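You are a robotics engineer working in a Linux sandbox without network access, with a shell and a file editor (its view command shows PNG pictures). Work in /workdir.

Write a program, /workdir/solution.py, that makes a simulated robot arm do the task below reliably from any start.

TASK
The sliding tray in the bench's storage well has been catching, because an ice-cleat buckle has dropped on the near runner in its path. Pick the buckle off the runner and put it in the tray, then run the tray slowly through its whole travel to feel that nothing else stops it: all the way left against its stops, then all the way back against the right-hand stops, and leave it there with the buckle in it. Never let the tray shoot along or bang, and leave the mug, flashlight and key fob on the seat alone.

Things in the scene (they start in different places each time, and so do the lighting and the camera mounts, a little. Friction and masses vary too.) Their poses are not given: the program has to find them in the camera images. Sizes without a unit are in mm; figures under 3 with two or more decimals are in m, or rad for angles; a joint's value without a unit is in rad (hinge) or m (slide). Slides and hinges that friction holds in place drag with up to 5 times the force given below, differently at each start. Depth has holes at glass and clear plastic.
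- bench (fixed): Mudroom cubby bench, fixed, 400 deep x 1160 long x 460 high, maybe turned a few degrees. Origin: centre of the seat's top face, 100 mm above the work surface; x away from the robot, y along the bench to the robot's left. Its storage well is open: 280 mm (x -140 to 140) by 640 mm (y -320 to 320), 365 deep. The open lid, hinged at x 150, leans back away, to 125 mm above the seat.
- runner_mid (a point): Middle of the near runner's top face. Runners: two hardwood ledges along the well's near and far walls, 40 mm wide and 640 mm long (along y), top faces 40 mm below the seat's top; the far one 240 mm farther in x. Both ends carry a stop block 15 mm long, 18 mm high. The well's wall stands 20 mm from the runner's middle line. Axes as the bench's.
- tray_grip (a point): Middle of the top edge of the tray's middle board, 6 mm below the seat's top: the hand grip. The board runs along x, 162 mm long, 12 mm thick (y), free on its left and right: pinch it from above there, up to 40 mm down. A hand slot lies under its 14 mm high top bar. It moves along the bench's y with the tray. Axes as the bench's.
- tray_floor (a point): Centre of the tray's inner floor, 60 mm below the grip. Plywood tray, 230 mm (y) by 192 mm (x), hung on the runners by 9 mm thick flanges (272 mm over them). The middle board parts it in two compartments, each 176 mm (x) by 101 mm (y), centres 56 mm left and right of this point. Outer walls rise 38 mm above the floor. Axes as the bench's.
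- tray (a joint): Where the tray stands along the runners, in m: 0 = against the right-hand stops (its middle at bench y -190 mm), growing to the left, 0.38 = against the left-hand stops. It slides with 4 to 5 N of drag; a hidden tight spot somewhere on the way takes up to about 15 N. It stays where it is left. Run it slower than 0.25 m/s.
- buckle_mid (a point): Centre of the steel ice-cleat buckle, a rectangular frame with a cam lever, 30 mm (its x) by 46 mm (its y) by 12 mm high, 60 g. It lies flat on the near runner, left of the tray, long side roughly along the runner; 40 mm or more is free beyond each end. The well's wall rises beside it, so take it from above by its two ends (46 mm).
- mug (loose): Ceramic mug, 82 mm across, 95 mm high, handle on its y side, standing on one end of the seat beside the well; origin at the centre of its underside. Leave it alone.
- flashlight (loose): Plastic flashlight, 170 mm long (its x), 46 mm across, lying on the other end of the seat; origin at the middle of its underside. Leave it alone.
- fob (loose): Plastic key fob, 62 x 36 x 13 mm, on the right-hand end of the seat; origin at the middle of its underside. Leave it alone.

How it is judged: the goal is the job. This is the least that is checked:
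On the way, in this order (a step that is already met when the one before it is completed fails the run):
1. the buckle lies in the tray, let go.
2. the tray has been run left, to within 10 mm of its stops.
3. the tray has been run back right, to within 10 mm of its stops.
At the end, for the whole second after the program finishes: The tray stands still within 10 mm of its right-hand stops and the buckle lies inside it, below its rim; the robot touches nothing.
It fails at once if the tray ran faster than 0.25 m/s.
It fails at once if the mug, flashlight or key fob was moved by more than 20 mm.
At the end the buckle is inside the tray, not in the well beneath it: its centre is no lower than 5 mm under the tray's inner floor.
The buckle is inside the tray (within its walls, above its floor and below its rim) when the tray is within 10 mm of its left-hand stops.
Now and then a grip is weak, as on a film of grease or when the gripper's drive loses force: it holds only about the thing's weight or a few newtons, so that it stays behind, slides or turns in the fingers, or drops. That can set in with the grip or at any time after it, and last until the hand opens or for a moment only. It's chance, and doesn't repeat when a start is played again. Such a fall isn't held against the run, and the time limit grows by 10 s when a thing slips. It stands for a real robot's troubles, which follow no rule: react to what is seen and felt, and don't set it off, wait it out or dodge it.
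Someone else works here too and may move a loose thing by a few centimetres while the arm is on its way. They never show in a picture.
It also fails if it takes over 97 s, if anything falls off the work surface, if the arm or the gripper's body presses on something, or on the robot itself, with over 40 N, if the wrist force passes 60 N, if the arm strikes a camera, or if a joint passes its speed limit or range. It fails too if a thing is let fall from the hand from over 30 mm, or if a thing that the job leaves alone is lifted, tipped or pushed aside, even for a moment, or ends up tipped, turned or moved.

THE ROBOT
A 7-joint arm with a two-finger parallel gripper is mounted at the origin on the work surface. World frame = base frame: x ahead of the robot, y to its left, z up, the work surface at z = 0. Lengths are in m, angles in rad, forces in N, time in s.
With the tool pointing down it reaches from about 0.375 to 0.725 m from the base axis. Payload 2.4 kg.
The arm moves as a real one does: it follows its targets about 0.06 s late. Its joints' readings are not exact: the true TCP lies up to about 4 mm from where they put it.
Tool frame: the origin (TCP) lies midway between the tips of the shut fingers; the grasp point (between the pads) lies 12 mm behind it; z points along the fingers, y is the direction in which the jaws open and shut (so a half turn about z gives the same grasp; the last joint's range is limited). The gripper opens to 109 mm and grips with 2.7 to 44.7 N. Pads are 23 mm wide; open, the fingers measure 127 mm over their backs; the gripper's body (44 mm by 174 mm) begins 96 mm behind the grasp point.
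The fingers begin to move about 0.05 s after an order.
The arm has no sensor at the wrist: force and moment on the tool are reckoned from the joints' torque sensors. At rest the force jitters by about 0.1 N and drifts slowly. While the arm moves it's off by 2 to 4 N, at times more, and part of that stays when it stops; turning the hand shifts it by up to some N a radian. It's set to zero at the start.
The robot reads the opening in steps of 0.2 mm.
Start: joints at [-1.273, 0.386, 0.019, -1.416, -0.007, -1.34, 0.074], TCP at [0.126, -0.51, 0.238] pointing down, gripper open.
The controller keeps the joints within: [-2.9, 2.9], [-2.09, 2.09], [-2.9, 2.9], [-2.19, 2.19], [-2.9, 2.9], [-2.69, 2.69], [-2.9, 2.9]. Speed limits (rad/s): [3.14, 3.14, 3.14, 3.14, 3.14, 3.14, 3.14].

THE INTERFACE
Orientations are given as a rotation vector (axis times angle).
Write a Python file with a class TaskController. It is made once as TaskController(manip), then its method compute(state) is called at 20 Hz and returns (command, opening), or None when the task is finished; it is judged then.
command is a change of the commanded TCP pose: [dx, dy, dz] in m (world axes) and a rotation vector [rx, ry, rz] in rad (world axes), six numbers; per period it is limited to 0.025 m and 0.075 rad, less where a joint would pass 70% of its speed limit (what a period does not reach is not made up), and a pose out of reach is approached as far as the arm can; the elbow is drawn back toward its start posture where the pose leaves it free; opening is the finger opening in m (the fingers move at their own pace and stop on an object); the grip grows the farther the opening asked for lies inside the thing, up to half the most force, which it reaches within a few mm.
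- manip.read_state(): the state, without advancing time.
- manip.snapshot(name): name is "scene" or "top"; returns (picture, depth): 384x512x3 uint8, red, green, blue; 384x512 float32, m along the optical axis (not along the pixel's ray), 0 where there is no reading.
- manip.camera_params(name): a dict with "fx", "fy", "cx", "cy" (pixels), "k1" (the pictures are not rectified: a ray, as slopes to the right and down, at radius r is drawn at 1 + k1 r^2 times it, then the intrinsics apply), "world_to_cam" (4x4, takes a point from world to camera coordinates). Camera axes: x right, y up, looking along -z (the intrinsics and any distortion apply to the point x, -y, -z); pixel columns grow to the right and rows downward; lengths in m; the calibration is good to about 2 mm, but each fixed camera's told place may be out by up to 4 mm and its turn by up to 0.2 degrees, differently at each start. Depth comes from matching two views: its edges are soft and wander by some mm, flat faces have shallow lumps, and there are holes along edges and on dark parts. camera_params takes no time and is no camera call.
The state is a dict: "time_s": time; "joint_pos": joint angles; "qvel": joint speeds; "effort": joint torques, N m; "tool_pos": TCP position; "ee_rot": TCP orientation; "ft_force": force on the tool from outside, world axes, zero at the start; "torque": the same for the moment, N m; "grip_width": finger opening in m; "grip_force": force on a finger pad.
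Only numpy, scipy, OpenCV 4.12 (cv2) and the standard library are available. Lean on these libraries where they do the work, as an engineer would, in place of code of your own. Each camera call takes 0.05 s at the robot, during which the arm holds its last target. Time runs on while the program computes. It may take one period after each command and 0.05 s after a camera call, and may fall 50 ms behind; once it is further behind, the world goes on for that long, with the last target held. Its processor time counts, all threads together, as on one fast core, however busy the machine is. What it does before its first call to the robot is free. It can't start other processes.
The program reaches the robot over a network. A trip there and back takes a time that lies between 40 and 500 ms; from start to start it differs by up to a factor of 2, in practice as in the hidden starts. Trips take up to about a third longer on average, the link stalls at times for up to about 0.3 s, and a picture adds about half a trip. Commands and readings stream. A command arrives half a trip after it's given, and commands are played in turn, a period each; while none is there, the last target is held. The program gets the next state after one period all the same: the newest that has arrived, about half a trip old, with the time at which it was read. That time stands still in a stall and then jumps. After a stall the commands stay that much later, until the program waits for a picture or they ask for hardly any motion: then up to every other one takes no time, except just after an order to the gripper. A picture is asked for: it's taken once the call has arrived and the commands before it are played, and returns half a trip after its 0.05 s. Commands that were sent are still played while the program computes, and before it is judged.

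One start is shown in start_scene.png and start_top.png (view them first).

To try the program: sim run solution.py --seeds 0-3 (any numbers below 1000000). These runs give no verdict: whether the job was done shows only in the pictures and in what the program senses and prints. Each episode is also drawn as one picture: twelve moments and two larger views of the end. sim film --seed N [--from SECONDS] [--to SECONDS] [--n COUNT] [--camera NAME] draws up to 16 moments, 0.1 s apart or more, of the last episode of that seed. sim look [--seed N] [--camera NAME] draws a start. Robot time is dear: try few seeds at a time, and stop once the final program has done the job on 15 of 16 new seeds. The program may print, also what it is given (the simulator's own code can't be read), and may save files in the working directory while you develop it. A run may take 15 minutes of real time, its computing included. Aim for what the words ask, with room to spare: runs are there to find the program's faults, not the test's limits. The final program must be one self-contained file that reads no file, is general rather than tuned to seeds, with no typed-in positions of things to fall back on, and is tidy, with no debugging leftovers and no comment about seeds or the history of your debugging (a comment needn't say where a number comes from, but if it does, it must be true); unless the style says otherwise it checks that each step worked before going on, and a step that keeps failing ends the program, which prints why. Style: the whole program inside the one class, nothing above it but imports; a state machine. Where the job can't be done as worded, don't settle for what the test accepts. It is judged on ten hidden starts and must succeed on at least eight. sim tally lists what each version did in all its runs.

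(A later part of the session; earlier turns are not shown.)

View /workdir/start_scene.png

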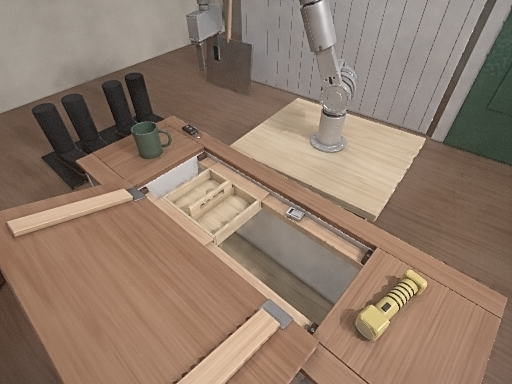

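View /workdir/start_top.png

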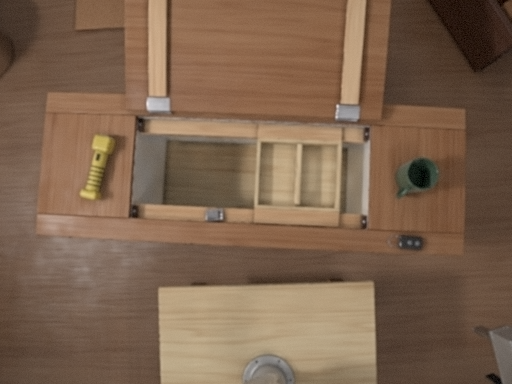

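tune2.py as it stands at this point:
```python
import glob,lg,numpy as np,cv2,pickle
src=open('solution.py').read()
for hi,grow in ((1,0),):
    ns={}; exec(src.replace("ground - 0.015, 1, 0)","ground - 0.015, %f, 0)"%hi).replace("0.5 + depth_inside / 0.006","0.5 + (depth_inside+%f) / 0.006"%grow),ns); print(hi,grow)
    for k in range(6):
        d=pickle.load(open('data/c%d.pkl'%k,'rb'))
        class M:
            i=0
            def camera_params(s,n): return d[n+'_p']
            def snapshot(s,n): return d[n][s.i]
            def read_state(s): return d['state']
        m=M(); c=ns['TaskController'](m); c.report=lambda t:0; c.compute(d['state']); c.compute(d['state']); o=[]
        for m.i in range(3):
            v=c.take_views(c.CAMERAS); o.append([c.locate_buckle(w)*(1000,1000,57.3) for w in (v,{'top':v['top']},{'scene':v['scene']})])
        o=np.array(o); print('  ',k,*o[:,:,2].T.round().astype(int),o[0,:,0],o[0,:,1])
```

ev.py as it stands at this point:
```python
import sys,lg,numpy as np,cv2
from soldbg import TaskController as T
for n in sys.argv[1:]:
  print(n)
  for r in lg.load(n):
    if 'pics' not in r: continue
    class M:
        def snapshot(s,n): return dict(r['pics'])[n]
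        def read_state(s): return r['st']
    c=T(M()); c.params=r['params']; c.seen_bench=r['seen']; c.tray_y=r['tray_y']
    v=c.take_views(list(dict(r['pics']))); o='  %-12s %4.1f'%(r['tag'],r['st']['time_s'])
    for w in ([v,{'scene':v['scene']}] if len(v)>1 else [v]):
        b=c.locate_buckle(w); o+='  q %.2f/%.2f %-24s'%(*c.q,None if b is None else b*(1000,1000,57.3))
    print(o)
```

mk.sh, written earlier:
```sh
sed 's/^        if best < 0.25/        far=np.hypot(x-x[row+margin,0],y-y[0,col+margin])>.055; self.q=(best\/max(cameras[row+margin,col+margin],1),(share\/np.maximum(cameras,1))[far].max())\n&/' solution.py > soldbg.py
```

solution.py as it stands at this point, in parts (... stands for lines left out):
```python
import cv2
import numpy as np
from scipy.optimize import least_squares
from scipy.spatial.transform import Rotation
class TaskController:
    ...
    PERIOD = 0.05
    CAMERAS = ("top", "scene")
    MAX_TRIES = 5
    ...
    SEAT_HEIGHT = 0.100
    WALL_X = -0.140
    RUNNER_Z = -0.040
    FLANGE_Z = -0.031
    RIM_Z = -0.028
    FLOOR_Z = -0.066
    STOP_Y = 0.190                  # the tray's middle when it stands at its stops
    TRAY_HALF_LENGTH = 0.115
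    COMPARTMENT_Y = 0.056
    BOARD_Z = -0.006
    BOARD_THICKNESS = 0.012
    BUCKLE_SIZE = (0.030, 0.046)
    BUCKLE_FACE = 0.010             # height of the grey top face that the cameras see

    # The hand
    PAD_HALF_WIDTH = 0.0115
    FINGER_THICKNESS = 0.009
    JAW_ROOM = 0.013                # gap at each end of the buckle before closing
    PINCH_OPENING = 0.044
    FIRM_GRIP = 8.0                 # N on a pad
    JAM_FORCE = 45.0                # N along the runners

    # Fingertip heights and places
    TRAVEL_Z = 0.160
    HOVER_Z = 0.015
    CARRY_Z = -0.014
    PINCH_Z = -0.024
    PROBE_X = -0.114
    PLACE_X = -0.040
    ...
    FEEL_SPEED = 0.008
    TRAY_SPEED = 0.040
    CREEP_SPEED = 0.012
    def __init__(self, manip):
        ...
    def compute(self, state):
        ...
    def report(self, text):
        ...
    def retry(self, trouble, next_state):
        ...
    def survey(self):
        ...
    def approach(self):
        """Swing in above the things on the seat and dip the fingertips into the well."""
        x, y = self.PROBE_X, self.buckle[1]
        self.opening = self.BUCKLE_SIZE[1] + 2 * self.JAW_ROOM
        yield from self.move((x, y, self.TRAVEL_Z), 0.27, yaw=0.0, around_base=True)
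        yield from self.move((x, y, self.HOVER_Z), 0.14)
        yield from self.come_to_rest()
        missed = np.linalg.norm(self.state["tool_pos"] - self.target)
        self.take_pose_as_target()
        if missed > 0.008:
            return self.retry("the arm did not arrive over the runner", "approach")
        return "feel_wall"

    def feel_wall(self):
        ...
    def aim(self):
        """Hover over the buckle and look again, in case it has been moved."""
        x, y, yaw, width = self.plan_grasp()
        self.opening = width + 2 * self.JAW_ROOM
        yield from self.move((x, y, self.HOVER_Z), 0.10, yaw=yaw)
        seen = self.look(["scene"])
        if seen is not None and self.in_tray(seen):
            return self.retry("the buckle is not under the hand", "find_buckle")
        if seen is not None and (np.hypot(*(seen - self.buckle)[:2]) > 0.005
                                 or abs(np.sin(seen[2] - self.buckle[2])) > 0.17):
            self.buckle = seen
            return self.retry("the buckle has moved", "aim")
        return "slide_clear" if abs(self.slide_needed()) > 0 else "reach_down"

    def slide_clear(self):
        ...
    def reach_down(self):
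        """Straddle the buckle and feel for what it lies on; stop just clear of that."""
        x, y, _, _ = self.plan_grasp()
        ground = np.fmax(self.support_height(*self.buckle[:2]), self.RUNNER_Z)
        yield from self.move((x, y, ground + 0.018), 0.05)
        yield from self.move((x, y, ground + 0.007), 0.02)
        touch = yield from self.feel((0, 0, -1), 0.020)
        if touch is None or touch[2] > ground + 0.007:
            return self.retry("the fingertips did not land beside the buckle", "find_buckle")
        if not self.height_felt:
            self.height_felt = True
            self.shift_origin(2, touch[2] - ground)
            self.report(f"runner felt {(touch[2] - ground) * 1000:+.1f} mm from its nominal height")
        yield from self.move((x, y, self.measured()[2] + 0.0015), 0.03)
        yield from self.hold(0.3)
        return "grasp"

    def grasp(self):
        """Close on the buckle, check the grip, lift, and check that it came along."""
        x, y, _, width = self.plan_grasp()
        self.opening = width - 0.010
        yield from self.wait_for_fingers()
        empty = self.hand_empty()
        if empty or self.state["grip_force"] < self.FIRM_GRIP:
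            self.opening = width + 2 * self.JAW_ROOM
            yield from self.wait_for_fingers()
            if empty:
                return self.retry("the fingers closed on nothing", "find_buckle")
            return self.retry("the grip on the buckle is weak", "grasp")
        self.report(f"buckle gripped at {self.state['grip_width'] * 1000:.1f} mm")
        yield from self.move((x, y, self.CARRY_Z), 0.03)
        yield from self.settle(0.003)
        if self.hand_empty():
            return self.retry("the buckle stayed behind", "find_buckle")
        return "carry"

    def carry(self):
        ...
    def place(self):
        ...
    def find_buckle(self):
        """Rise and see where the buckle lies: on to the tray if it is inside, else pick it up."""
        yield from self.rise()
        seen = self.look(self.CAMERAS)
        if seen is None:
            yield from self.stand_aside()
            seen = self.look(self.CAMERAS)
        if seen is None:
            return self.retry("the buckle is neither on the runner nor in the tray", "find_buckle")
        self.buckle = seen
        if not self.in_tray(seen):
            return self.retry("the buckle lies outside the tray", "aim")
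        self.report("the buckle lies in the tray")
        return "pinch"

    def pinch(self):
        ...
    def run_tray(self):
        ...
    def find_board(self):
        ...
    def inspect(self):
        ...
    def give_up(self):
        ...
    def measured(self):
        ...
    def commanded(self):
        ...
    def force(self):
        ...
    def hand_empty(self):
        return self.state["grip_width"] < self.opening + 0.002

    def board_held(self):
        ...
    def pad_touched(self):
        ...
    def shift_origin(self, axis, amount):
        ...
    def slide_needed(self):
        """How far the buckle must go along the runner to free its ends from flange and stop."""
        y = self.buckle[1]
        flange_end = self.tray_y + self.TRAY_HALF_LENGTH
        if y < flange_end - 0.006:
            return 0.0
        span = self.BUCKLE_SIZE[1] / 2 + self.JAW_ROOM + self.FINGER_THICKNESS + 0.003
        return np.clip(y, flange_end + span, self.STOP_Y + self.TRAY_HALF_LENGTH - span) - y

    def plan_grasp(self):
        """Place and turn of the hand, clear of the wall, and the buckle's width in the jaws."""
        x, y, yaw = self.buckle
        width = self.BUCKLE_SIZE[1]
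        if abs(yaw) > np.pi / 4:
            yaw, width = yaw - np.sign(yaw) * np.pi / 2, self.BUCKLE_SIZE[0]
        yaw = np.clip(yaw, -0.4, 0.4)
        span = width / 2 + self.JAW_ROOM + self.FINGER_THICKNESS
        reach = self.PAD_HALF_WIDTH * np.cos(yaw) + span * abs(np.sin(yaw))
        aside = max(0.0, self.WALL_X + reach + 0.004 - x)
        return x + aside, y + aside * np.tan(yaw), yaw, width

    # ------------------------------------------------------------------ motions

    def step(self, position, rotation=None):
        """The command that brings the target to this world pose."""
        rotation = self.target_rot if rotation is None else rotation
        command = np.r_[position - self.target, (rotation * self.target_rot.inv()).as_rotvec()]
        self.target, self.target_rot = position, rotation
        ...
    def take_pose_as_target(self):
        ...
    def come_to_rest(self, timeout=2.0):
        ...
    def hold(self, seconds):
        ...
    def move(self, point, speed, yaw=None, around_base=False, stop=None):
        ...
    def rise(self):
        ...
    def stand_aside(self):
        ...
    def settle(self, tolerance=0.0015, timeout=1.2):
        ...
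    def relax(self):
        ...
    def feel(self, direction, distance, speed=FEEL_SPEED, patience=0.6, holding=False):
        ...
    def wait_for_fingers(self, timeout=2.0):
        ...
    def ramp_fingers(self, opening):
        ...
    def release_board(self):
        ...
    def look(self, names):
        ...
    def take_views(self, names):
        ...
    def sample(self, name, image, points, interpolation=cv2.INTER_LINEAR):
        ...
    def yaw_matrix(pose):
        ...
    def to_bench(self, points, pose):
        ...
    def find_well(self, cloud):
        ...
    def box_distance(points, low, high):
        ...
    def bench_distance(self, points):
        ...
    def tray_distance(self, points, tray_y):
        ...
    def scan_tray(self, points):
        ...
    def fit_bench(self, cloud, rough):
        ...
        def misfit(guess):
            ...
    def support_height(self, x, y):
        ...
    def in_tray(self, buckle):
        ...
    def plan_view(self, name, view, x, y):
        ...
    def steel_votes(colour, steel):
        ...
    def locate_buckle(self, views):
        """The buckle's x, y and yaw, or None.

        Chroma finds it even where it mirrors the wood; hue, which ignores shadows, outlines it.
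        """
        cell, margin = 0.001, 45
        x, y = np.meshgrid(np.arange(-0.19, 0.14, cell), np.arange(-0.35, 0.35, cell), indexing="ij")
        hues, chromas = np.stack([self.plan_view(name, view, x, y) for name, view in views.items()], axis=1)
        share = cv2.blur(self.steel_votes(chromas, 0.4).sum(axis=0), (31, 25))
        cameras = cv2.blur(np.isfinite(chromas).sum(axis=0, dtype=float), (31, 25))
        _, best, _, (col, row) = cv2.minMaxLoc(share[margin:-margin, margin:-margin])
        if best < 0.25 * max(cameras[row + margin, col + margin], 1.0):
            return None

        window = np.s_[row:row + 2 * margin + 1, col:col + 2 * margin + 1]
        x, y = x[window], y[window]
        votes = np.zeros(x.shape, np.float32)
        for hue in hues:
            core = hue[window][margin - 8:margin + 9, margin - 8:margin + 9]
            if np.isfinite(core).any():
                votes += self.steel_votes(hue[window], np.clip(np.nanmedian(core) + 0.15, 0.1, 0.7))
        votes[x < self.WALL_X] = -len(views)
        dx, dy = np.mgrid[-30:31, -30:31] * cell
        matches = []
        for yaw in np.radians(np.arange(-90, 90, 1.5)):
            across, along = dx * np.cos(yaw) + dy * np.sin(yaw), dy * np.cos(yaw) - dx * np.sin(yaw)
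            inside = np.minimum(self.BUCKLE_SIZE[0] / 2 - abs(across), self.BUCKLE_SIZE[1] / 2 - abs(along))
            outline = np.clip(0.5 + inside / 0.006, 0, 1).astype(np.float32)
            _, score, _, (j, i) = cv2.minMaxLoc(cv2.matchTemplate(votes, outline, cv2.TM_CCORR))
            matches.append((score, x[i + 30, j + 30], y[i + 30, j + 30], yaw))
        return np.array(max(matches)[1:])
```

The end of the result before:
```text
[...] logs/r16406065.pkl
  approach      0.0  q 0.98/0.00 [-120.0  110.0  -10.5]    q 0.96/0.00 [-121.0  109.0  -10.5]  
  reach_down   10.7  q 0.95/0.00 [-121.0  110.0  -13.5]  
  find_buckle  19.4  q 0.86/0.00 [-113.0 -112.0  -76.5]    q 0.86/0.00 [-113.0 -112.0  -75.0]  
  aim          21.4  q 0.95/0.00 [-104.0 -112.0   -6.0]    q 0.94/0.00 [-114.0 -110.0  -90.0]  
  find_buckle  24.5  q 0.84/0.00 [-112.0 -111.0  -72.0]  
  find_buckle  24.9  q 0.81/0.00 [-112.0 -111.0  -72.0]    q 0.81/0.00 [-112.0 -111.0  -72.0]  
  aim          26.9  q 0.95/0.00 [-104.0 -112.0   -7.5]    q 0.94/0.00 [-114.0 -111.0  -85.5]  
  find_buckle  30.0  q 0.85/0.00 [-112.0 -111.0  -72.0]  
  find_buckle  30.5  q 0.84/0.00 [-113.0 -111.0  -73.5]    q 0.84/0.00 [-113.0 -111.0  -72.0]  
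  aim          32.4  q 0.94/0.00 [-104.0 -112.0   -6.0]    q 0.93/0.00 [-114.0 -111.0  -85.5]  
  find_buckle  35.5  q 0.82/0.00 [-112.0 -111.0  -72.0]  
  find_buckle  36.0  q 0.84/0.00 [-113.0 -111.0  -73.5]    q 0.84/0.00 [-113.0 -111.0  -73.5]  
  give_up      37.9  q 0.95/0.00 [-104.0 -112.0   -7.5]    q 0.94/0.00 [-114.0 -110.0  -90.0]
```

```bash
cd /workdir; python3 - <<'E'
s=open('solution.py').read()
s=s.replace("np.arange(-90, 90, 1.5)","np.arange(-24, 25, 1.5)")
s=s.replace('''        votes = np.zeros(x.shape, np.float32)
''','''        votes = 0.3 * steel[window].astype(np.float32)
''')
s=s.replace('''        share = cv2.blur(self.steel_votes(chromas, 0.4).sum(axis=0), (31, 25))
''','''        steel = self.steel_votes(chromas, 0.4).sum(axis=0)
        share = cv2.blur(steel, (31, 25))
''')
a=s.index('    def plan_grasp'); b=s.index('    # ------------------------------------------------------------------ motions')
s=s[:a]+'''    def plan_grasp(self):
        """The hand's x, y and yaw over the buckle, shifted so the open fingers clear the wall."""
        x, y, yaw = self.buckle
        reach = self.PAD_HALF_WIDTH * np.cos(yaw) + self.GRASP_SPAN * abs(np.sin(yaw))
        aside = max(0.0, self.WALL_X + reach + 0.004 - x)
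        return x + aside, y + aside * np.tan(yaw), yaw

'''+s[b:]
s=s.replace("    JAW_ROOM = 0.013                # gap at each end of the buckle before closing\n","    GRASP_OPENING = 0.072\n    GRASP_SPAN = GRASP_OPENING / 2 + FINGER_THICKNESS\n    SQUEEZE_OPENING = 0.022         # inside the buckle whichever way round it lies\n")
s=s.replace("x, y, yaw, width = self.plan_grasp()","x, y, yaw = self.plan_grasp()").replace("x, y, _, _ = self.plan_grasp()","x, y, _ = self.plan_grasp()").replace("x, y, _, width = self.plan_grasp()","x, y, _ = self.plan_grasp()")
s=s.replace("self.BUCKLE_SIZE[1] + 2 * self.JAW_ROOM","self.GRASP_OPENING").replace("width + 2 * self.JAW_ROOM","self.GRASP_OPENING").replace("self.opening = width - 0.010","self.opening = self.SQUEEZE_OPENING")
s=s.replace("self.BUCKLE_SIZE[1] / 2 + self.JAW_ROOM + self.FINGER_THICKNESS + 0.003","self.GRASP_SPAN + 0.003")
s=s.replace('return self.state["grip_width"] < self.opening + 0.002','return self.state["grip_width"] < self.SQUEEZE_OPENING + 0.004')
open('solution.py','w').write(s)
E
grep -n "JAW_ROOM\|width" solution.py | head -30; sh mk.sh; python3 tune2.py; python3 ev.py logs/r164*.pkl
cat > mkinj.sh <<'E'
cat solution.py wrap.txt inj.txt > $1; echo "DROP=lambda p,ty: $2
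GIVE=lambda p,l: $3" >> $1
E
sh mkinj.sh i4.py 'p[0]>-.102' 'False';  sim run i4.py --seeds 3
```

```text
230:        self.report(f"buckle gripped at {self.state['grip_width'] * 1000:.1f} mm")
258:        self.opening = self.state["grip_width"] + 0.014
386:        return self.state["grip_width"] < self.SQUEEZE_OPENING + 0.004
389:        return (abs(self.state["grip_width"] - self.BOARD_THICKNESS) < 0.004
508:        first = last = self.state["grip_width"]
512:            width = self.state["grip_width"]
514:                still = still + 1 if abs(width - last) < 0.0003 and abs(width - first) > 0.001 else 0
515:                last = width
516:            if still >= 3 or abs(width - self.opening) < 0.001:
521:        start = self.state["grip_width"]
529:        yield from self.ramp_fingers(np.clip(self.state["grip_width"] + 0.016, self.PINCH_OPENING, 0.109))
585:            (col, row), (length, width), angle = cv2.minAreaRect(outline)
586:            if length < width:
587:                length, width, angle = width, length, angle - 90
588:            if abs(length * cell - 0.64) < 0.04 and abs(width * cell - 0.28) < 0.04:
1 0
   0 [8 9 8] [8 9 8] [6 8 6] [-119.0 -119.0 -118.0] [185.0 185.0 184.0]
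   1 [-11 -11 -11] [-9 -8 -8] [-12 -12 -12] [-120.0 -120.0 -121.0] [109.0 110.0 109.0]
   2 [0 3 0] [0 0 0] [3 3 3] [-121.0 -121.0 -121.0] [96.0 97.0 95.0]
   3 [ -9 -11  -9] [-6 -9 -6] [-12 -12 -12] [-118.0 -118.0 -118.0] [143.0 143.0 142.0]
   4 [11 11  9] [11  9  8] [9 9 9] [-119.0 -118.0 -120.0] [94.0 94.0 94.0]
   5 [0 0 0] [0 0 0] [0 0 0] [-118.0 -119.0 -118.0] [112.0 112.0 112.0]
logs/r16406065.pkl
  approach      0.0  q 0.98/0.00 [-120.0  109.0  -10.5]    q 0.96/0.00 [-121.0  109.0  -12.0]  
  reach_down   10.7  q 0.95/0.00 [-121.0  109.0  -12.0]  
  find_buckle  19.4  q 0.86/0.00 [-109.0 -115.0  -24.0]    q 0.86/0.00 [-109.0 -115.0  -24.0]  
  aim          21.4  q 0.95/0.00 [-105.0 -112.0   -4.5]    q 0.94/0.00 [-108.0 -114.0   -7.5]  
  find_buckle  24.5  q 0.84/0.00 [-108.0 -113.0  -24.0]  
  find_buckle  24.9  q 0.81/0.00 [-108.0 -113.0  -24.0]    q 0.81/0.00 [-108.0 -113.0  -24.0]  
  aim          26.9  q 0.95/0.00 [-104.0 -112.0   -6.0]    q 0.94/0.00 [-109.0 -114.0   -7.5]  
  find_buckle  30.0  q 0.85/0.00 [-109.0 -112.0  -24.0]  
  find_buckle  30.5  q 0.84/0.00 [-108.0 -112.0  -24.0]    q 0.84/0.00 [-108.0 -112.0  -24.0]  
  aim          32.4  q 0.94/0.00 [-104.0 -112.0   -4.5]    q 0.93/0.00 [-109.0 -114.0   -6.0]  
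  find_buckle  35.5  q 0.82/0.00 [-108.0 -112.0  -24.0]  
  find_buckle  36.0  q 0.84/0.00 [-108.0 -112.0  -24.0]    q 0.84/0.00 [-108.0 -112.0  -24.0]  
  give_up      37.9  q 0.95/0.00 [-104.0 -112.0   -6.0]    q 0.94/0.00 [-109.0 -114.0   -9.0]  
seed 3: ran (27.42 s, 0.51 s of it while the program computed)
  peaks (forces smoothed over 0.04 s; joint_speed as a share of its limit): {'wrist_N': 13.29, 'joint_speed': 0.26}
  printed:
    logs/r16580226.pkl
      0.6 s  tray at y -0.165, buckle at [-0.12   0.109 -0.183]
      9.8 s  wall felt -4.5 mm from where it was seen
     13.7 s  runner felt -0.9 mm from its nominal height
     14.8 s  buckle gripped at 45.7 mm
    INJECT drop [-0.10129434 -0.109      -0.014     ] -0.16499999999999998
     19.1 s  the buckle slipped out over the tray
     20.1 s  the buckle lies outside the tray
     21.4 s  the buckle has moved
     22.1 s  the buckle has moved
     23.2 s  the buckle has moved
     24.2 s  the buckle has moved
     25.5 s  giving up: the buckle has moved (5 times)
seed 3 drawn, picture: /workdir/pics/film_20_3.png
1 run
```

```bash
cd /workdir; python3 - <<'E'
s=open('solution.py').read()
a=s.index('        if seen is not None and (np.hypot'); b=s.index('        return "slide_clear" if')
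s=s[:a]+'''        if seen is not None and np.hypot(*(seen - self.buckle)[:2]) > 0.007:
            self.report(f"the buckle has moved to {np.round(seen, 3)}")
            self.buckle = seen
            x, y, yaw = self.plan_grasp()
            yield from self.move((x, y, self.HOVER_Z), 0.08, yaw=yaw)
            yield from self.settle()
'''+s[b:]
s=s.replace('''        if seen is None:
            yield from self.stand_aside()''','''        if seen is None or self.support_height(*seen[:2]) == self.FLANGE_Z:
            yield from self.stand_aside()       # the flange's gloss misleads the scene camera''')
s=s.replace("# the flange's gloss misleads the scene camera","# these cases need the top camera, which the arm hides")
open('solution.py','w').write(s)
E
sh mkinj.sh i4.py 'p[0]>-.102' 'False';  sim run i4.py --seeds 3; cat solution.py
```

```text
seed 3: ran (73.52 s, 0.78 s of it while the program computed)
  peaks (forces smoothed over 0.04 s; joint_speed as a share of its limit): {'wrist_N': 17.52, 'joint_speed': 0.22}
  printed:
    logs/r16628798.pkl
      0.6 s  tray at y -0.165, buckle at [-0.12   0.109 -0.183]
      9.8 s  wall felt -4.5 mm from where it was seen
     13.8 s  runner felt -0.9 mm from its nominal height
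     14.9 s  buckle gripped at 45.7 mm
    INJECT drop [-0.10129434 -0.109      -0.014     ] -0.16499999999999998
     19.2 s  the buckle slipped out over the tray
     22.3 s  the buckle lies outside the tray
     28.1 s  buckle gripped at 46.0 mm
     35.3 s  the buckle lies in the tray
     40.5 s  board felt +2.5 mm from where it was seen
     53.1 s  left stops felt -2.7 mm from their place; the tray drags with 7 N
     67.3 s  right stops felt -1.2 mm from their place; the tray drags with 7 N
     72.0 s  done: the buckle is in the tray, seen -1.0 mm from its right stops
seed 3 drawn, picture: /workdir/pics/film_21_3.png
1 run
import cv2
import numpy as np
from scipy.optimize import least_squares
from scipy.spatial.transform import Rotation


class TaskController:
    """Puts the buckle in the tray, then runs the tray to its left stops and back to its right ones.

    A state machine: each state is a generator that yields one command per period and returns
    the name of the next state. Lengths are in m, in the bench's frame unless called world.
    """

    PERIOD = 0.05
    CAMERAS = ("top", "scene")
    MAX_TRIES = 5

    # The bench, tray and buckle
    SEAT_HEIGHT = 0.100
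    WALL_X = -0.140
    RUNNER_Z = -0.040
    FLANGE_Z = -0.031
    RIM_Z = -0.028
    FLOOR_Z = -0.066
    STOP_Y = 0.190                  # the tray's middle when it stands at its stops
    TRAY_HALF_LENGTH = 0.115
    COMPARTMENT_Y = 0.056
    BOARD_Z = -0.006
    BOARD_THICKNESS = 0.012
    BUCKLE_SIZE = (0.030, 0.046)
    BUCKLE_FACE = 0.010             # height of the grey top face that the cameras see

    # The hand
    PAD_HALF_WIDTH = 0.0115
    FINGER_THICKNESS = 0.009
    GRASP_OPENING = 0.072
    GRASP_SPAN = GRASP_OPENING / 2 + FINGER_THICKNESS
    SQUEEZE_OPENING = 0.022         # inside the buckle whichever way round it lies
    PINCH_OPENING = 0.044
    FIRM_GRIP = 8.0                 # N on a pad
    JAM_FORCE = 45.0                # N along the runners

    # Fingertip heights and places
    TRAVEL_Z = 0.160
    HOVER_Z = 0.015
    CARRY_Z = -0.014
    PINCH_Z = -0.024
    PROBE_X = -0.114
    PLACE_X = -0.040

    # Speeds, m/s
    FEEL_SPEED = 0.008
    TRAY_SPEED = 0.040
    CREEP_SPEED = 0.012

    def __init__(self, manip):
        self.manip = manip
        self.states = {
            "survey": self.survey,
            "approach": self.approach,
            "feel_wall": self.feel_wall,
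            "aim": self.aim,
            "slide_clear": self.slide_clear,
            "reach_down": self.reach_down,
            "grasp": self.grasp,
            "carry": self.carry,
            "place": self.place,
            "find_buckle": self.find_buckle,
            "pinch": self.pinch,
            "run_tray": self.run_tray,
            "find_board": self.find_board,
            "inspect": self.inspect,
            "give_up": self.give_up,
        }
        self.steps = self.survey()
        self.tries = {}
        self.state = None
        self.fresh = False              # whether the state is newer than the one before
        self.target = None              # commanded TCP position, world
        self.target_rot = None
        self.opening = 0.109
        self.params = {}                # calibration per camera
        self.seen_bench = {}            # bench pose (x, y, z, yaw) as each camera sees it
        self.origin = None              # bench origin in the arm's own readings, refined by touch
        self.axes = None
        self.tray_y = None
        self.buckle = None              # x, y, yaw
        self.legs = [1, -1]             # runs still to do: to the left, then to the right
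        self.height_felt = False
        self.force_zero = np.zeros(3)   # the force reading before the board is gripped
        self.drags = []                 # loads felt on this run while the tray was moving

    def compute(self, state):
        self.fresh = self.state is None or state["time_s"] > self.state["time_s"]
        self.state = state
        while True:
            try:
                return next(self.steps), self.opening
            except StopIteration as finished:
                if finished.value is None:
                    return None
                self.steps = self.states[finished.value]()

    def report(self, text):
        print(f"{self.state['time_s']:5.1f} s  {text}")

    def retry(self, trouble, next_state):
        """Count a failure; the next state, or give_up once this one has come too often."""
        self.tries[trouble] = self.tries.get(trouble, 0) + 1
        if self.tries[trouble] >= self.MAX_TRIES:
            self.report(f"giving up: {trouble} ({self.MAX_TRIES} times)")
            return "give_up"
        self.report(trouble)
        return next_state

    # ------------------------------------------------------------------ states

    def survey(self):
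        """Find bench, tray and buckle while the arm is still out of the way."""
        yield from self.hold(self.PERIOD)
        self.params = {name: self.manip.camera_params(name) for name in self.CAMERAS}
        views = self.take_views(self.CAMERAS)
        rough = self.find_well(views["top"][1])
        if rough is None:
            return self.retry("the well is not in view", "survey")
        fits = {name: self.fit_bench(views[name][1], rough) for name in self.CAMERAS}
        if any(fit is None for fit in fits.values()):
            return self.retry("the depth images do not fit the bench", "survey")
        self.seen_bench = {name: fit[:4] for name, fit in fits.items()}
        x, y, _, yaw, self.tray_y = np.mean(list(fits.values()), axis=0)
        self.buckle = self.locate_buckle(views)
        if self.buckle is None:
            return self.retry("the buckle is not in view", "survey")
        self.origin = np.array([x, y, self.SEAT_HEIGHT])
        self.axes = Rotation.from_rotvec([0, 0, yaw])
        self.take_pose_as_target()
        self.report(f"tray at y {self.tray_y:.3f}, buckle at {np.round(self.buckle, 3)}")
        return "approach"

    def approach(self):
        """Swing in above the things on the seat and dip the fingertips into the well."""
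        x, y = self.PROBE_X, self.buckle[1]
        self.opening = self.GRASP_OPENING
        yield from self.move((x, y, self.TRAVEL_Z), 0.27, yaw=0.0, around_base=True)
        yield from self.move((x, y, self.HOVER_Z), 0.14)
        yield from self.come_to_rest()
        missed = np.linalg.norm(self.state["tool_pos"] - self.target)
        self.take_pose_as_target()
        if missed > 0.008:
            return self.retry("the arm did not arrive over the runner", "approach")
        return "feel_wall"

    def feel_wall(self):
        """Touch the near wall: the cameras alone are too coarse for the room beside it."""
        x, y = self.PROBE_X, self.buckle[1]
        yield from self.move((x, y, 0.003), 0.03, yaw=0.0)
        if (yield from self.feel((0, 0, -1), 0.011, speed=0.014, patience=0.2)) is not None:
            yield from self.rise()
            self.shift_origin(0, 0.008)
            yield from self.move((x, y, self.HOVER_Z), 0.04)
            return self.retry("the fingers came down on the seat", "feel_wall")
        touch = yield from self.feel((-1, 0, 0), 0.028)
        if touch is None:
            yield from self.move((x, y, self.HOVER_Z), 0.04)
            return self.retry("the wall was not felt", "feel_wall")
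        error = touch[0] - self.WALL_X - self.PAD_HALF_WIDTH
        self.shift_origin(0, error)
        self.report(f"wall felt {error * 1000:+.1f} mm from where it was seen")
        yield from self.move((x - 0.005, y, self.commanded()[2]), 0.04)
        yield from self.rise()
        return "aim"

    def aim(self):
        """Hover over the buckle and look again, in case it has been moved."""
        x, y, yaw = self.plan_grasp()
        self.opening = self.GRASP_OPENING
        yield from self.move((x, y, self.HOVER_Z), 0.10, yaw=yaw)
        seen = self.look(["scene"])
        if seen is not None and self.in_tray(seen):
            return self.retry("the buckle is not under the hand", "find_buckle")
        if seen is not None and np.hypot(*(seen - self.buckle)[:2]) > 0.007:
            self.report(f"the buckle has moved to {np.round(seen, 3)}")
            self.buckle = seen
            x, y, yaw = self.plan_grasp()
            yield from self.move((x, y, self.HOVER_Z), 0.08, yaw=yaw)
            yield from self.settle()
        return "slide_clear" if abs(self.slide_needed()) > 0 else "reach_down"

    def slide_clear(self):
        """Draw the buckle along under the fingertips, to where a finger fits at each end."""
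        x, y = max(self.buckle[0], self.WALL_X + self.PAD_HALF_WIDTH + 0.006), self.buckle[1]
        needed = self.slide_needed()
        self.opening = 0.004
        yield from self.move((x, y, self.HOVER_Z), 0.10, yaw=0.0)
        yield from self.move((x, y, self.CARRY_Z), 0.03)
        if (yield from self.feel((0, 0, -1), 0.018)) is not None:
            for _ in range(round((abs(needed) + 0.020) / (0.025 * self.PERIOD))):
                sink = 0.002 * np.clip(3.5 - self.state["grip_force"], -3.5, 3.5)
                velocity = self.axes.apply([0, np.sign(needed) * 0.025, -sink])
                yield self.step(self.target + velocity * self.PERIOD)
        return self.retry("the buckle had no room at one end", "find_buckle")

    def reach_down(self):
        """Straddle the buckle and feel for what it lies on; stop just clear of that."""
        x, y, _ = self.plan_grasp()
        ground = np.fmax(self.support_height(*self.buckle[:2]), self.RUNNER_Z)
        yield from self.move((x, y, ground + 0.018), 0.05)
        yield from self.move((x, y, ground + 0.007), 0.02)
        touch = yield from self.feel((0, 0, -1), 0.020)
        if touch is None or touch[2] > ground + 0.007:
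            return self.retry("the fingertips did not land beside the buckle", "find_buckle")
        if not self.height_felt:
            self.height_felt = True
            self.shift_origin(2, touch[2] - ground)
            self.report(f"runner felt {(touch[2] - ground) * 1000:+.1f} mm from its nominal height")
        yield from self.move((x, y, self.measured()[2] + 0.0015), 0.03)
        yield from self.hold(0.3)
        return "grasp"

    def grasp(self):
        """Close on the buckle, check the grip, lift, and check that it came along."""
        x, y, _ = self.plan_grasp()
        self.opening = self.SQUEEZE_OPENING
        yield from self.wait_for_fingers()
        empty = self.hand_empty()
        if empty or self.state["grip_force"] < self.FIRM_GRIP:
            self.opening = self.GRASP_OPENING
            yield from self.wait_for_fingers()
            if empty:
                return self.retry("the fingers closed on nothing", "find_buckle")
            return self.retry("the grip on the buckle is weak", "grasp")
        self.report(f"buckle gripped at {self.state['grip_width'] * 1000:.1f} mm")
        yield from self.move((x, y, self.CARRY_Z), 0.03)
        yield from self.settle(0.003)
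        if self.hand_empty():
            return self.retry("the buckle stayed behind", "find_buckle")
        return "carry"

    def carry(self):
        """Carry it low along the runner, then in over the flange: never above the open well."""
        x = self.commanded()[0]
        y = self.tray_y + self.COMPARTMENT_Y
        for point in ((x, y, self.CARRY_Z), (self.PLACE_X, y, self.CARRY_Z)):
            yield from self.move(point, 0.09, yaw=0.0, stop=self.hand_empty)
            if self.hand_empty():
                return self.retry("the buckle slipped out on the way", "find_buckle")
        return "place"

    def place(self):
        """Set the buckle down on the tray's floor and open the fingers."""
        x, y, _ = self.commanded()
        yield from self.move((x, y, self.FLOOR_Z + 0.016), 0.04, stop=self.hand_empty)
        if self.hand_empty():
            return self.retry("the buckle slipped out over the tray", "find_buckle")
        if (yield from self.feel((0, 0, -1), 0.016, holding=True)) is not None:
            yield from self.relax()
        if self.measured()[2] > self.FLOOR_Z + 0.025:
            yield from self.move((x, y, self.CARRY_Z), 0.04)
            return self.retry("the way down into the tray is blocked", "place")
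        self.opening = self.state["grip_width"] + 0.014
        yield from self.wait_for_fingers()
        return "find_buckle"

    def find_buckle(self):
        """Rise and see where the buckle lies: on to the tray if it is inside, else pick it up."""
        yield from self.rise()
        seen = self.look(self.CAMERAS)
        if seen is None or self.support_height(*seen[:2]) == self.FLANGE_Z:
            yield from self.stand_aside()       # these cases need the top camera, which the arm hides
            seen = self.look(self.CAMERAS)
        if seen is None:
            return self.retry("the buckle is neither on the runner nor in the tray", "find_buckle")
        self.buckle = seen
        if not self.in_tray(seen):
            return self.retry("the buckle lies outside the tray", "aim")
        self.report("the buckle lies in the tray")
        return "pinch"

    def pinch(self):
        """Straddle the middle board and close on it slowly, so that the tray is not jerked."""
        self.opening = self.PINCH_OPENING
        yield from self.move((0, self.tray_y, self.HOVER_Z), 0.14, yaw=0.0)
        yield from self.move((0, self.tray_y, self.BOARD_Z + 0.004), 0.03)
        if (yield from self.feel((0, 0, -1), 0.010, speed=0.014, patience=0.0)) is None:
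            yield from self.move((0, self.tray_y, self.PINCH_Z), 0.02, stop=self.pad_touched)
            yield from self.settle()
        if self.measured()[2] > self.PINCH_Z + 0.005:
            yield from self.relax()
            return self.retry("a finger came down on the board", "find_board")
        if not self.drags:
            self.force_zero = self.force()
        yield from self.ramp_fingers(0.002)
        yield from self.come_to_rest()
        if not self.board_held():
            yield from self.release_board()
            return self.retry("no firm grip on the board", "find_board")
        error = self.measured()[1] - self.tray_y
        self.shift_origin(1, error)
        self.report(f"board felt {error * 1000:+.1f} mm from where it was seen")
        return "run_tray"

    def run_tray(self):
        """Push the tray to its stops on one side, creeping where it drags and near the end.

        The arm gives like a spring, so the tray's place is read from the hand, not the target.
< truncated lines 325-441 >
... rotation
        return command

    def take_pose_as_target(self):
        self.target = np.array(self.state["tool_pos"], float)
        self.target_rot = Rotation.from_rotvec(self.state["ee_rot"])

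    def come_to_rest(self, timeout=2.0):
        """Wait until the hand has stood still for six readings."""
        seen = []
        for _ in range(round(timeout / self.PERIOD)):
            yield np.zeros(6)
            if self.fresh:
                seen.append(self.state["tool_pos"])
            if len(seen) >= 6 and np.ptp(seen[-6:], axis=0).max() < 0.0008:
                return

    def hold(self, seconds):
        for _ in range(round(seconds / self.PERIOD)):
            yield np.zeros(6)

    def move(self, point, speed, yaw=None, around_base=False, stop=None):
        """Ease to a point at a mean speed, in a line or in an arc about the arm's base."""
        start, start_rot = self.target, self.target_rot
        goal = self.origin + self.axes.apply(point)
        turn = np.zeros(3)
        if yaw is not None:
            down = self.axes * Rotation.from_euler("xz", [np.pi, yaw])
            turn = (down * start_rot.inv()).as_rotvec()
        ends = np.array([complex(*start[:2]), complex(*goal[:2])])
        length = np.linalg.norm(goal - start)
        if around_base:
            length = max(length, abs(np.log(ends[1] / ends[0])) * abs(ends).max())
        seconds = max(length / speed, np.sqrt(length / 0.2), np.linalg.norm(turn) / 0.6)
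        count = int(np.ceil(seconds / self.PERIOD))
        for i in range(1, count + 1):
            if stop is not None and stop():
                return
            share = (1 - np.cos(np.pi * i / count)) / 2
            position = start + share * (goal - start)
            if around_base:
                on_arc = ends[0] * (ends[1] / ends[0]) ** share
                position[:2] = on_arc.real, on_arc.imag
            yield self.step(position, Rotation.from_rotvec(share * turn) * start_rot)

    def rise(self):
        x, y, z = self.commanded()
        yield from self.move((x, y, max(z, self.HOVER_Z)), 0.07)

    def stand_aside(self):
        """Rise and move along the runner, clear of both cameras' view of the tray."""
        yield from self.rise()
        yield from self.move((self.PROBE_X, min(self.tray_y + 0.28, 0.2), 0.09), 0.20, yaw=0.0)

    def settle(self, tolerance=0.0015, timeout=1.2):
        """Wait until the arm is seen at its target, or for the timeout."""
        for _ in range(round(timeout / self.PERIOD)):
            if np.linalg.norm(self.state["tool_pos"] - self.target) < tolerance:
                return
            yield np.zeros(6)

    def relax(self):
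        """Bring the target back to where the hand is, which takes the load off it."""
        yield from self.move(self.measured(), 0.04)
        yield from self.hold(0.3)

    def feel(self, direction, distance, speed=FEEL_SPEED, patience=0.6, holding=False):
        """Creep until something is touched; where that was, or None."""
        direction = np.array(direction, float)
        unloaded = self.force() @ direction
        advance = self.axes.apply(direction) * speed * self.PERIOD
        left = distance
        while left > 0 or patience > 0:
            load = unloaded - self.force() @ direction
            if (load > 5.0) if holding else (load > 8.0 or self.pad_touched()):
                return self.measured()
            if not self.fresh:
                yield np.zeros(6)
            elif left > 0:
                left -= speed * self.PERIOD
                yield self.step(self.target + advance)
            else:
                patience -= self.PERIOD
                yield np.zeros(6)
        return None

    def wait_for_fingers(self, timeout=2.0):
        """Wait until the fingers have reached the opening, or have moved and come to rest."""
        first = last = self.state["grip_width"]
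        still = 0
        for _ in range(round(timeout / self.PERIOD)):
            yield np.zeros(6)
            width = self.state["grip_width"]
            if self.fresh:
                still = still + 1 if abs(width - last) < 0.0003 and abs(width - first) > 0.001 else 0
                last = width
            if still >= 3 or abs(width - self.opening) < 0.001:
                return

    def ramp_fingers(self, opening):
        """Open or close the fingers slowly."""
        start = self.state["grip_width"]
        for self.opening in np.linspace(start, opening, 2 + int(abs(opening - start) / 0.002)):
            yield np.zeros(6)
        yield from self.wait_for_fingers(1.0)

    def release_board(self):
        """Take the load off, then open the fingers."""
        yield from self.relax()
        yield from self.ramp_fingers(np.clip(self.state["grip_width"] + 0.016, self.PINCH_OPENING, 0.109))

    # ------------------------------------------------------------------ vision

    def look(self, names):
        """Update the tray's place from new pictures; the buckle's x, y and yaw, or None."""
        views = self.take_views(names)
        points = [self.to_bench(cloud[np.isfinite(cloud[..., 2])], self.seen_bench[name])
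                  for name, (_, cloud) in views.items()]
        self.tray_y = self.scan_tray(np.vstack(points))
        return self.locate_buckle(views)

    def take_views(self, names):
        """Per camera: the picture and the world point of each pixel (NaN without depth)."""
        views = {}
        for name in names:
            picture, depth = self.manip.snapshot(name)
            params = self.params[name]
            rows, cols = np.indices(depth.shape)
            drawn = np.dstack([(cols - params["cx"]) / params["fx"], (rows - params["cy"]) / params["fy"]])
            ray = drawn
            for _ in range(4):
                ray = drawn / (1 + params["k1"] * (ray[..., :1] ** 2 + ray[..., 1:] ** 2))
            depth = np.where(depth > 0, depth, np.nan)
            points = np.dstack([ray[..., 0] * depth, -ray[..., 1] * depth, -depth])
            to_world = np.linalg.inv(params["world_to_cam"])
            views[name] = picture, cv2.transform(points, to_world[:3])
        self.state = self.manip.read_state()
        return views

    def sample(self, name, image, points, interpolation=cv2.INTER_LINEAR):
        """What a camera's image shows at a grid of world points."""
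        params = self.params[name]
        local = cv2.transform(points, np.asarray(params["world_to_cam"])[:3])
        right, down = -local[..., 0] / local[..., 2], local[..., 1] / local[..., 2]
        scale = 1 + params["k1"] * (right ** 2 + down ** 2)
        cols = (params["cx"] + params["fx"] * right * scale).astype(np.float32)
        rows = (params["cy"] + params["fy"] * down * scale).astype(np.float32)
        return cv2.remap(image.astype(np.float32), cols, rows, interpolation, borderValue=np.nan)

    @staticmethod
    def yaw_matrix(pose):
        return Rotation.from_rotvec([0, 0, pose[3]]).as_matrix()

    def to_bench(self, points, pose):
        return (points - pose[:3]) @ self.yaw_matrix(pose)

    def find_well(self, cloud):
        """Rough bench pose, from the well-sized hole in the seat's plane in the top view."""
        cell = 0.004
        x, y = np.meshgrid(np.arange(0.2, 1.0, cell), np.arange(-0.7, 0.7, cell), indexing="ij")
        plane = np.dstack([x, y, np.full_like(x, self.SEAT_HEIGHT)])
        height = self.sample("top", cloud[..., 2], plane, cv2.INTER_NEAREST)
        low = (height < self.SEAT_HEIGHT - 0.018).astype(np.uint8)
        low = cv2.morphologyEx(low, cv2.MORPH_CLOSE, np.ones((5, 5), np.uint8))
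        for outline in cv2.findContours(low, cv2.RETR_LIST, cv2.CHAIN_APPROX_SIMPLE)[0]:
            (col, row), (length, width), angle = cv2.minAreaRect(outline)
            if length < width:
                length, width, angle = width, length, angle - 90
            if abs(length * cell - 0.64) < 0.04 and abs(width * cell - 0.28) < 0.04:
                yaw = -np.radians((angle + 90) % 180 - 90)
                return np.array([x[0, 0] + row * cell, y[0, 0] + col * cell, self.SEAT_HEIGHT, yaw])
        return None

    @staticmethod
    def box_distance(points, low, high):
        """Signed distance to a box that is mirrored in x and in y."""
        x, y, z = (np.maximum(a - p, p - b) for p, a, b in
                   zip((abs(points[:, 0]), abs(points[:, 1]), points[:, 2]), low, high))
        outside = np.sqrt(np.maximum(x, 0) ** 2 + np.maximum(y, 0) ** 2 + np.maximum(z, 0) ** 2)
        return outside + np.minimum(np.maximum(np.maximum(x, y), z), 0)

    def bench_distance(self, points):
        body = self.box_distance(points, (-0.2, -0.58, -0.46), (0.2, 0.58, 0))
        well = self.box_distance(points, (-0.14, -0.32, -0.365), (0.14, 0.32, 1))
        runners = self.box_distance(points, (0.1, -0.4, -0.06), (0.16, 0.4, self.RUNNER_Z))
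        return np.minimum(np.maximum(body, -well), runners)

    def tray_distance(self, points, tray_y):
        points = points - (0, tray_y, 0)
        body = self.box_distance(points, (-0.096, -0.115, -0.072), (0.096, 0.115, self.RIM_Z))
        hollows = self.box_distance(points, (-0.088, 0.006, self.FLOOR_Z), (0.088, 0.107, 1))
        board = self.box_distance(points, (-0.081, -0.006, self.FLOOR_Z), (0.081, 0.006, -0.006))
        flanges = self.box_distance(points, (0.09, -0.115, self.RUNNER_Z), (0.136, 0.115, self.FLANGE_Z))
        return np.minimum.reduce([np.maximum(body, -hollows), board, flanges])

    def scan_tray(self, points):
        """The tray's y that best explains the points between the runners."""
        x, y, z = points.T
        points = points[(abs(x) < 0.075) & (abs(y) < 0.308) & (z > -0.08) & (z < 0)]
        points = points[::1 + len(points) // 3000]
        best = 0.0
        for offsets in (np.arange(-0.2, 0.2, 0.008), np.arange(-0.008, 0.008, 0.0005)):
            misfit = [np.minimum(abs(self.tray_distance(points, best + d)), 0.006).sum() for d in offsets]
            best += offsets[np.argmin(misfit)]
        return best

    def fit_bench(self, cloud, rough):
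        """Bench pose and tray position (x, y, z, yaw, tray y) in one camera's points, or None."""
        world = cloud[np.isfinite(cloud[..., 2])]
        x, y, z = self.to_bench(world, rough).T
        world = world[(x > -0.21) & (x < 0.15) & (abs(y) < 0.36) & (z > -0.34) & (z < 0.012)]
        if len(world) < 2000:
            return None
        start = np.r_[rough, self.scan_tray(self.to_bench(world, rough))]
        world = world[::1 + len(world) // 8000]

        def misfit(guess):
            points = self.to_bench(world, guess)
            return np.minimum(self.bench_distance(points), self.tray_distance(points, guess[4]))

        fit = least_squares(misfit, start, loss="cauchy", f_scale=0.002, x_scale=0.01, xtol=1e-4, max_nfev=25)
        return fit.x if np.mean(abs(fit.fun) < 0.004) > 0.6 else None

    def support_height(self, x, y):
        """Height of the near runner, flange or tray floor at a place; NaN over the open well."""
        off_board = abs(y - self.tray_y)
        return np.select(
            [(abs(x) < 0.088) & (off_board < 0.107), (x < -0.088) & (off_board < self.TRAY_HALF_LENGTH), x < -0.088],
            [self.FLOOR_Z, self.FLANGE_Z, self.RUNNER_Z], np.nan)

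    def in_tray(self, buckle):
        return abs(buckle[0]) < 0.080 and abs(buckle[1] - self.tray_y) < 0.100

    def plan_view(self, name, view, x, y):
        """Hue and chroma over the wooden supports, 1 for wood and near 0 for steel; NaN if unseen."""
        picture, cloud = view
        pose = self.seen_bench[name]
        ground = self.support_height(x, y)
        z = ground + self.BUCKLE_FACE
        world = np.dstack([x, y, np.nan_to_num(z)]) @ self.yaw_matrix(pose).T + pose[:3]
        red, _, blue = cv2.split(self.sample(name, picture, world) + 1)
        height = np.nan_to_num(cloud[..., 2] - pose[2], nan=-1).astype(np.float32)
        height = self.sample(name, cv2.dilate(height, np.ones((3, 3))), world, cv2.INTER_NEAREST)
        # The arm and the well's walls are grey too: leave out the rays that end on them.
        eye = self.to_bench(np.linalg.inv(self.params[name]["world_to_cam"])[:3, 3], pose)
        lands_x = x + (x - eye[0]) * self.BUCKLE_FACE / (eye[2] - z)
        visible = (height < ground + 0.030) & (lands_x > self.WALL_X + 0.002) & (abs(y) < 0.298)
        maps = np.full((2,) + x.shape, np.nan)
        for level in (visible & (ground > self.FLOOR_Z), visible & (ground == self.FLOOR_Z)):
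            if level.any():
                for colour, power in zip(maps, (1.0, 0.4)):
                    warmth = (red - blue)[level] / (red + blue)[level] ** power
                    colour[level] = warmth / max(np.median(warmth), 0.05)
        maps[(maps < 0.7) & (height < ground - 0.015)] = np.nan
        return maps

    @staticmethod
    def steel_votes(colour, steel):
        """1 where a map has the steel's value, -1 where it has the wood's, 0 where unseen."""
        return np.nan_to_num(np.clip(2 * (1 - colour) / (1 - steel) - 1, -1, 1))

    def locate_buckle(self, views):
        """The buckle's x, y and yaw, or None.

        Chroma finds it even where it mirrors the wood; hue, which ignores shadows, outlines it.
        """
        cell, margin = 0.001, 45
        x, y = np.meshgrid(np.arange(-0.19, 0.14, cell), np.arange(-0.35, 0.35, cell), indexing="ij")
        hues, chromas = np.stack([self.plan_view(name, view, x, y) for name, view in views.items()], axis=1)
        steel = self.steel_votes(chromas, 0.4).sum(axis=0)
        share = cv2.blur(steel, (31, 25))
        cameras = cv2.blur(np.isfinite(chromas).sum(axis=0, dtype=float), (31, 25))
        _, best, _, (col, row) = cv2.minMaxLoc(share[margin:-margin, margin:-margin])
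        if best < 0.25 * max(cameras[row + margin, col + margin], 1.0):
            return None

        window = np.s_[row:row + 2 * margin + 1, col:col + 2 * margin + 1]
        x, y = x[window], y[window]
        votes = 0.3 * steel[window].astype(np.float32)
        for hue in hues:
            core = hue[window][margin - 8:margin + 9, margin - 8:margin + 9]
            if np.isfinite(core).any():
                votes += self.steel_votes(hue[window], np.clip(np.nanmedian(core) + 0.15, 0.1, 0.7))
        votes[x < self.WALL_X] = -len(views)
        dx, dy = np.mgrid[-30:31, -30:31] * cell
        matches = []
        for yaw in np.radians(np.arange(-24, 25, 1.5)):
            across, along = dx * np.cos(yaw) + dy * np.sin(yaw), dy * np.cos(yaw) - dx * np.sin(yaw)
            inside = np.minimum(self.BUCKLE_SIZE[0] / 2 - abs(across), self.BUCKLE_SIZE[1] / 2 - abs(along))
            outline = np.clip(0.5 + inside / 0.006, 0, 1).astype(np.float32)
            _, score, _, (j, i) = cv2.minMaxLoc(cv2.matchTemplate(votes, outline, cv2.TM_CCORR))
            matches.append((score, x[i + 30, j + 30], y[i + 30, j + 30], yaw))
        return np.array(max(matches)[1:])
```

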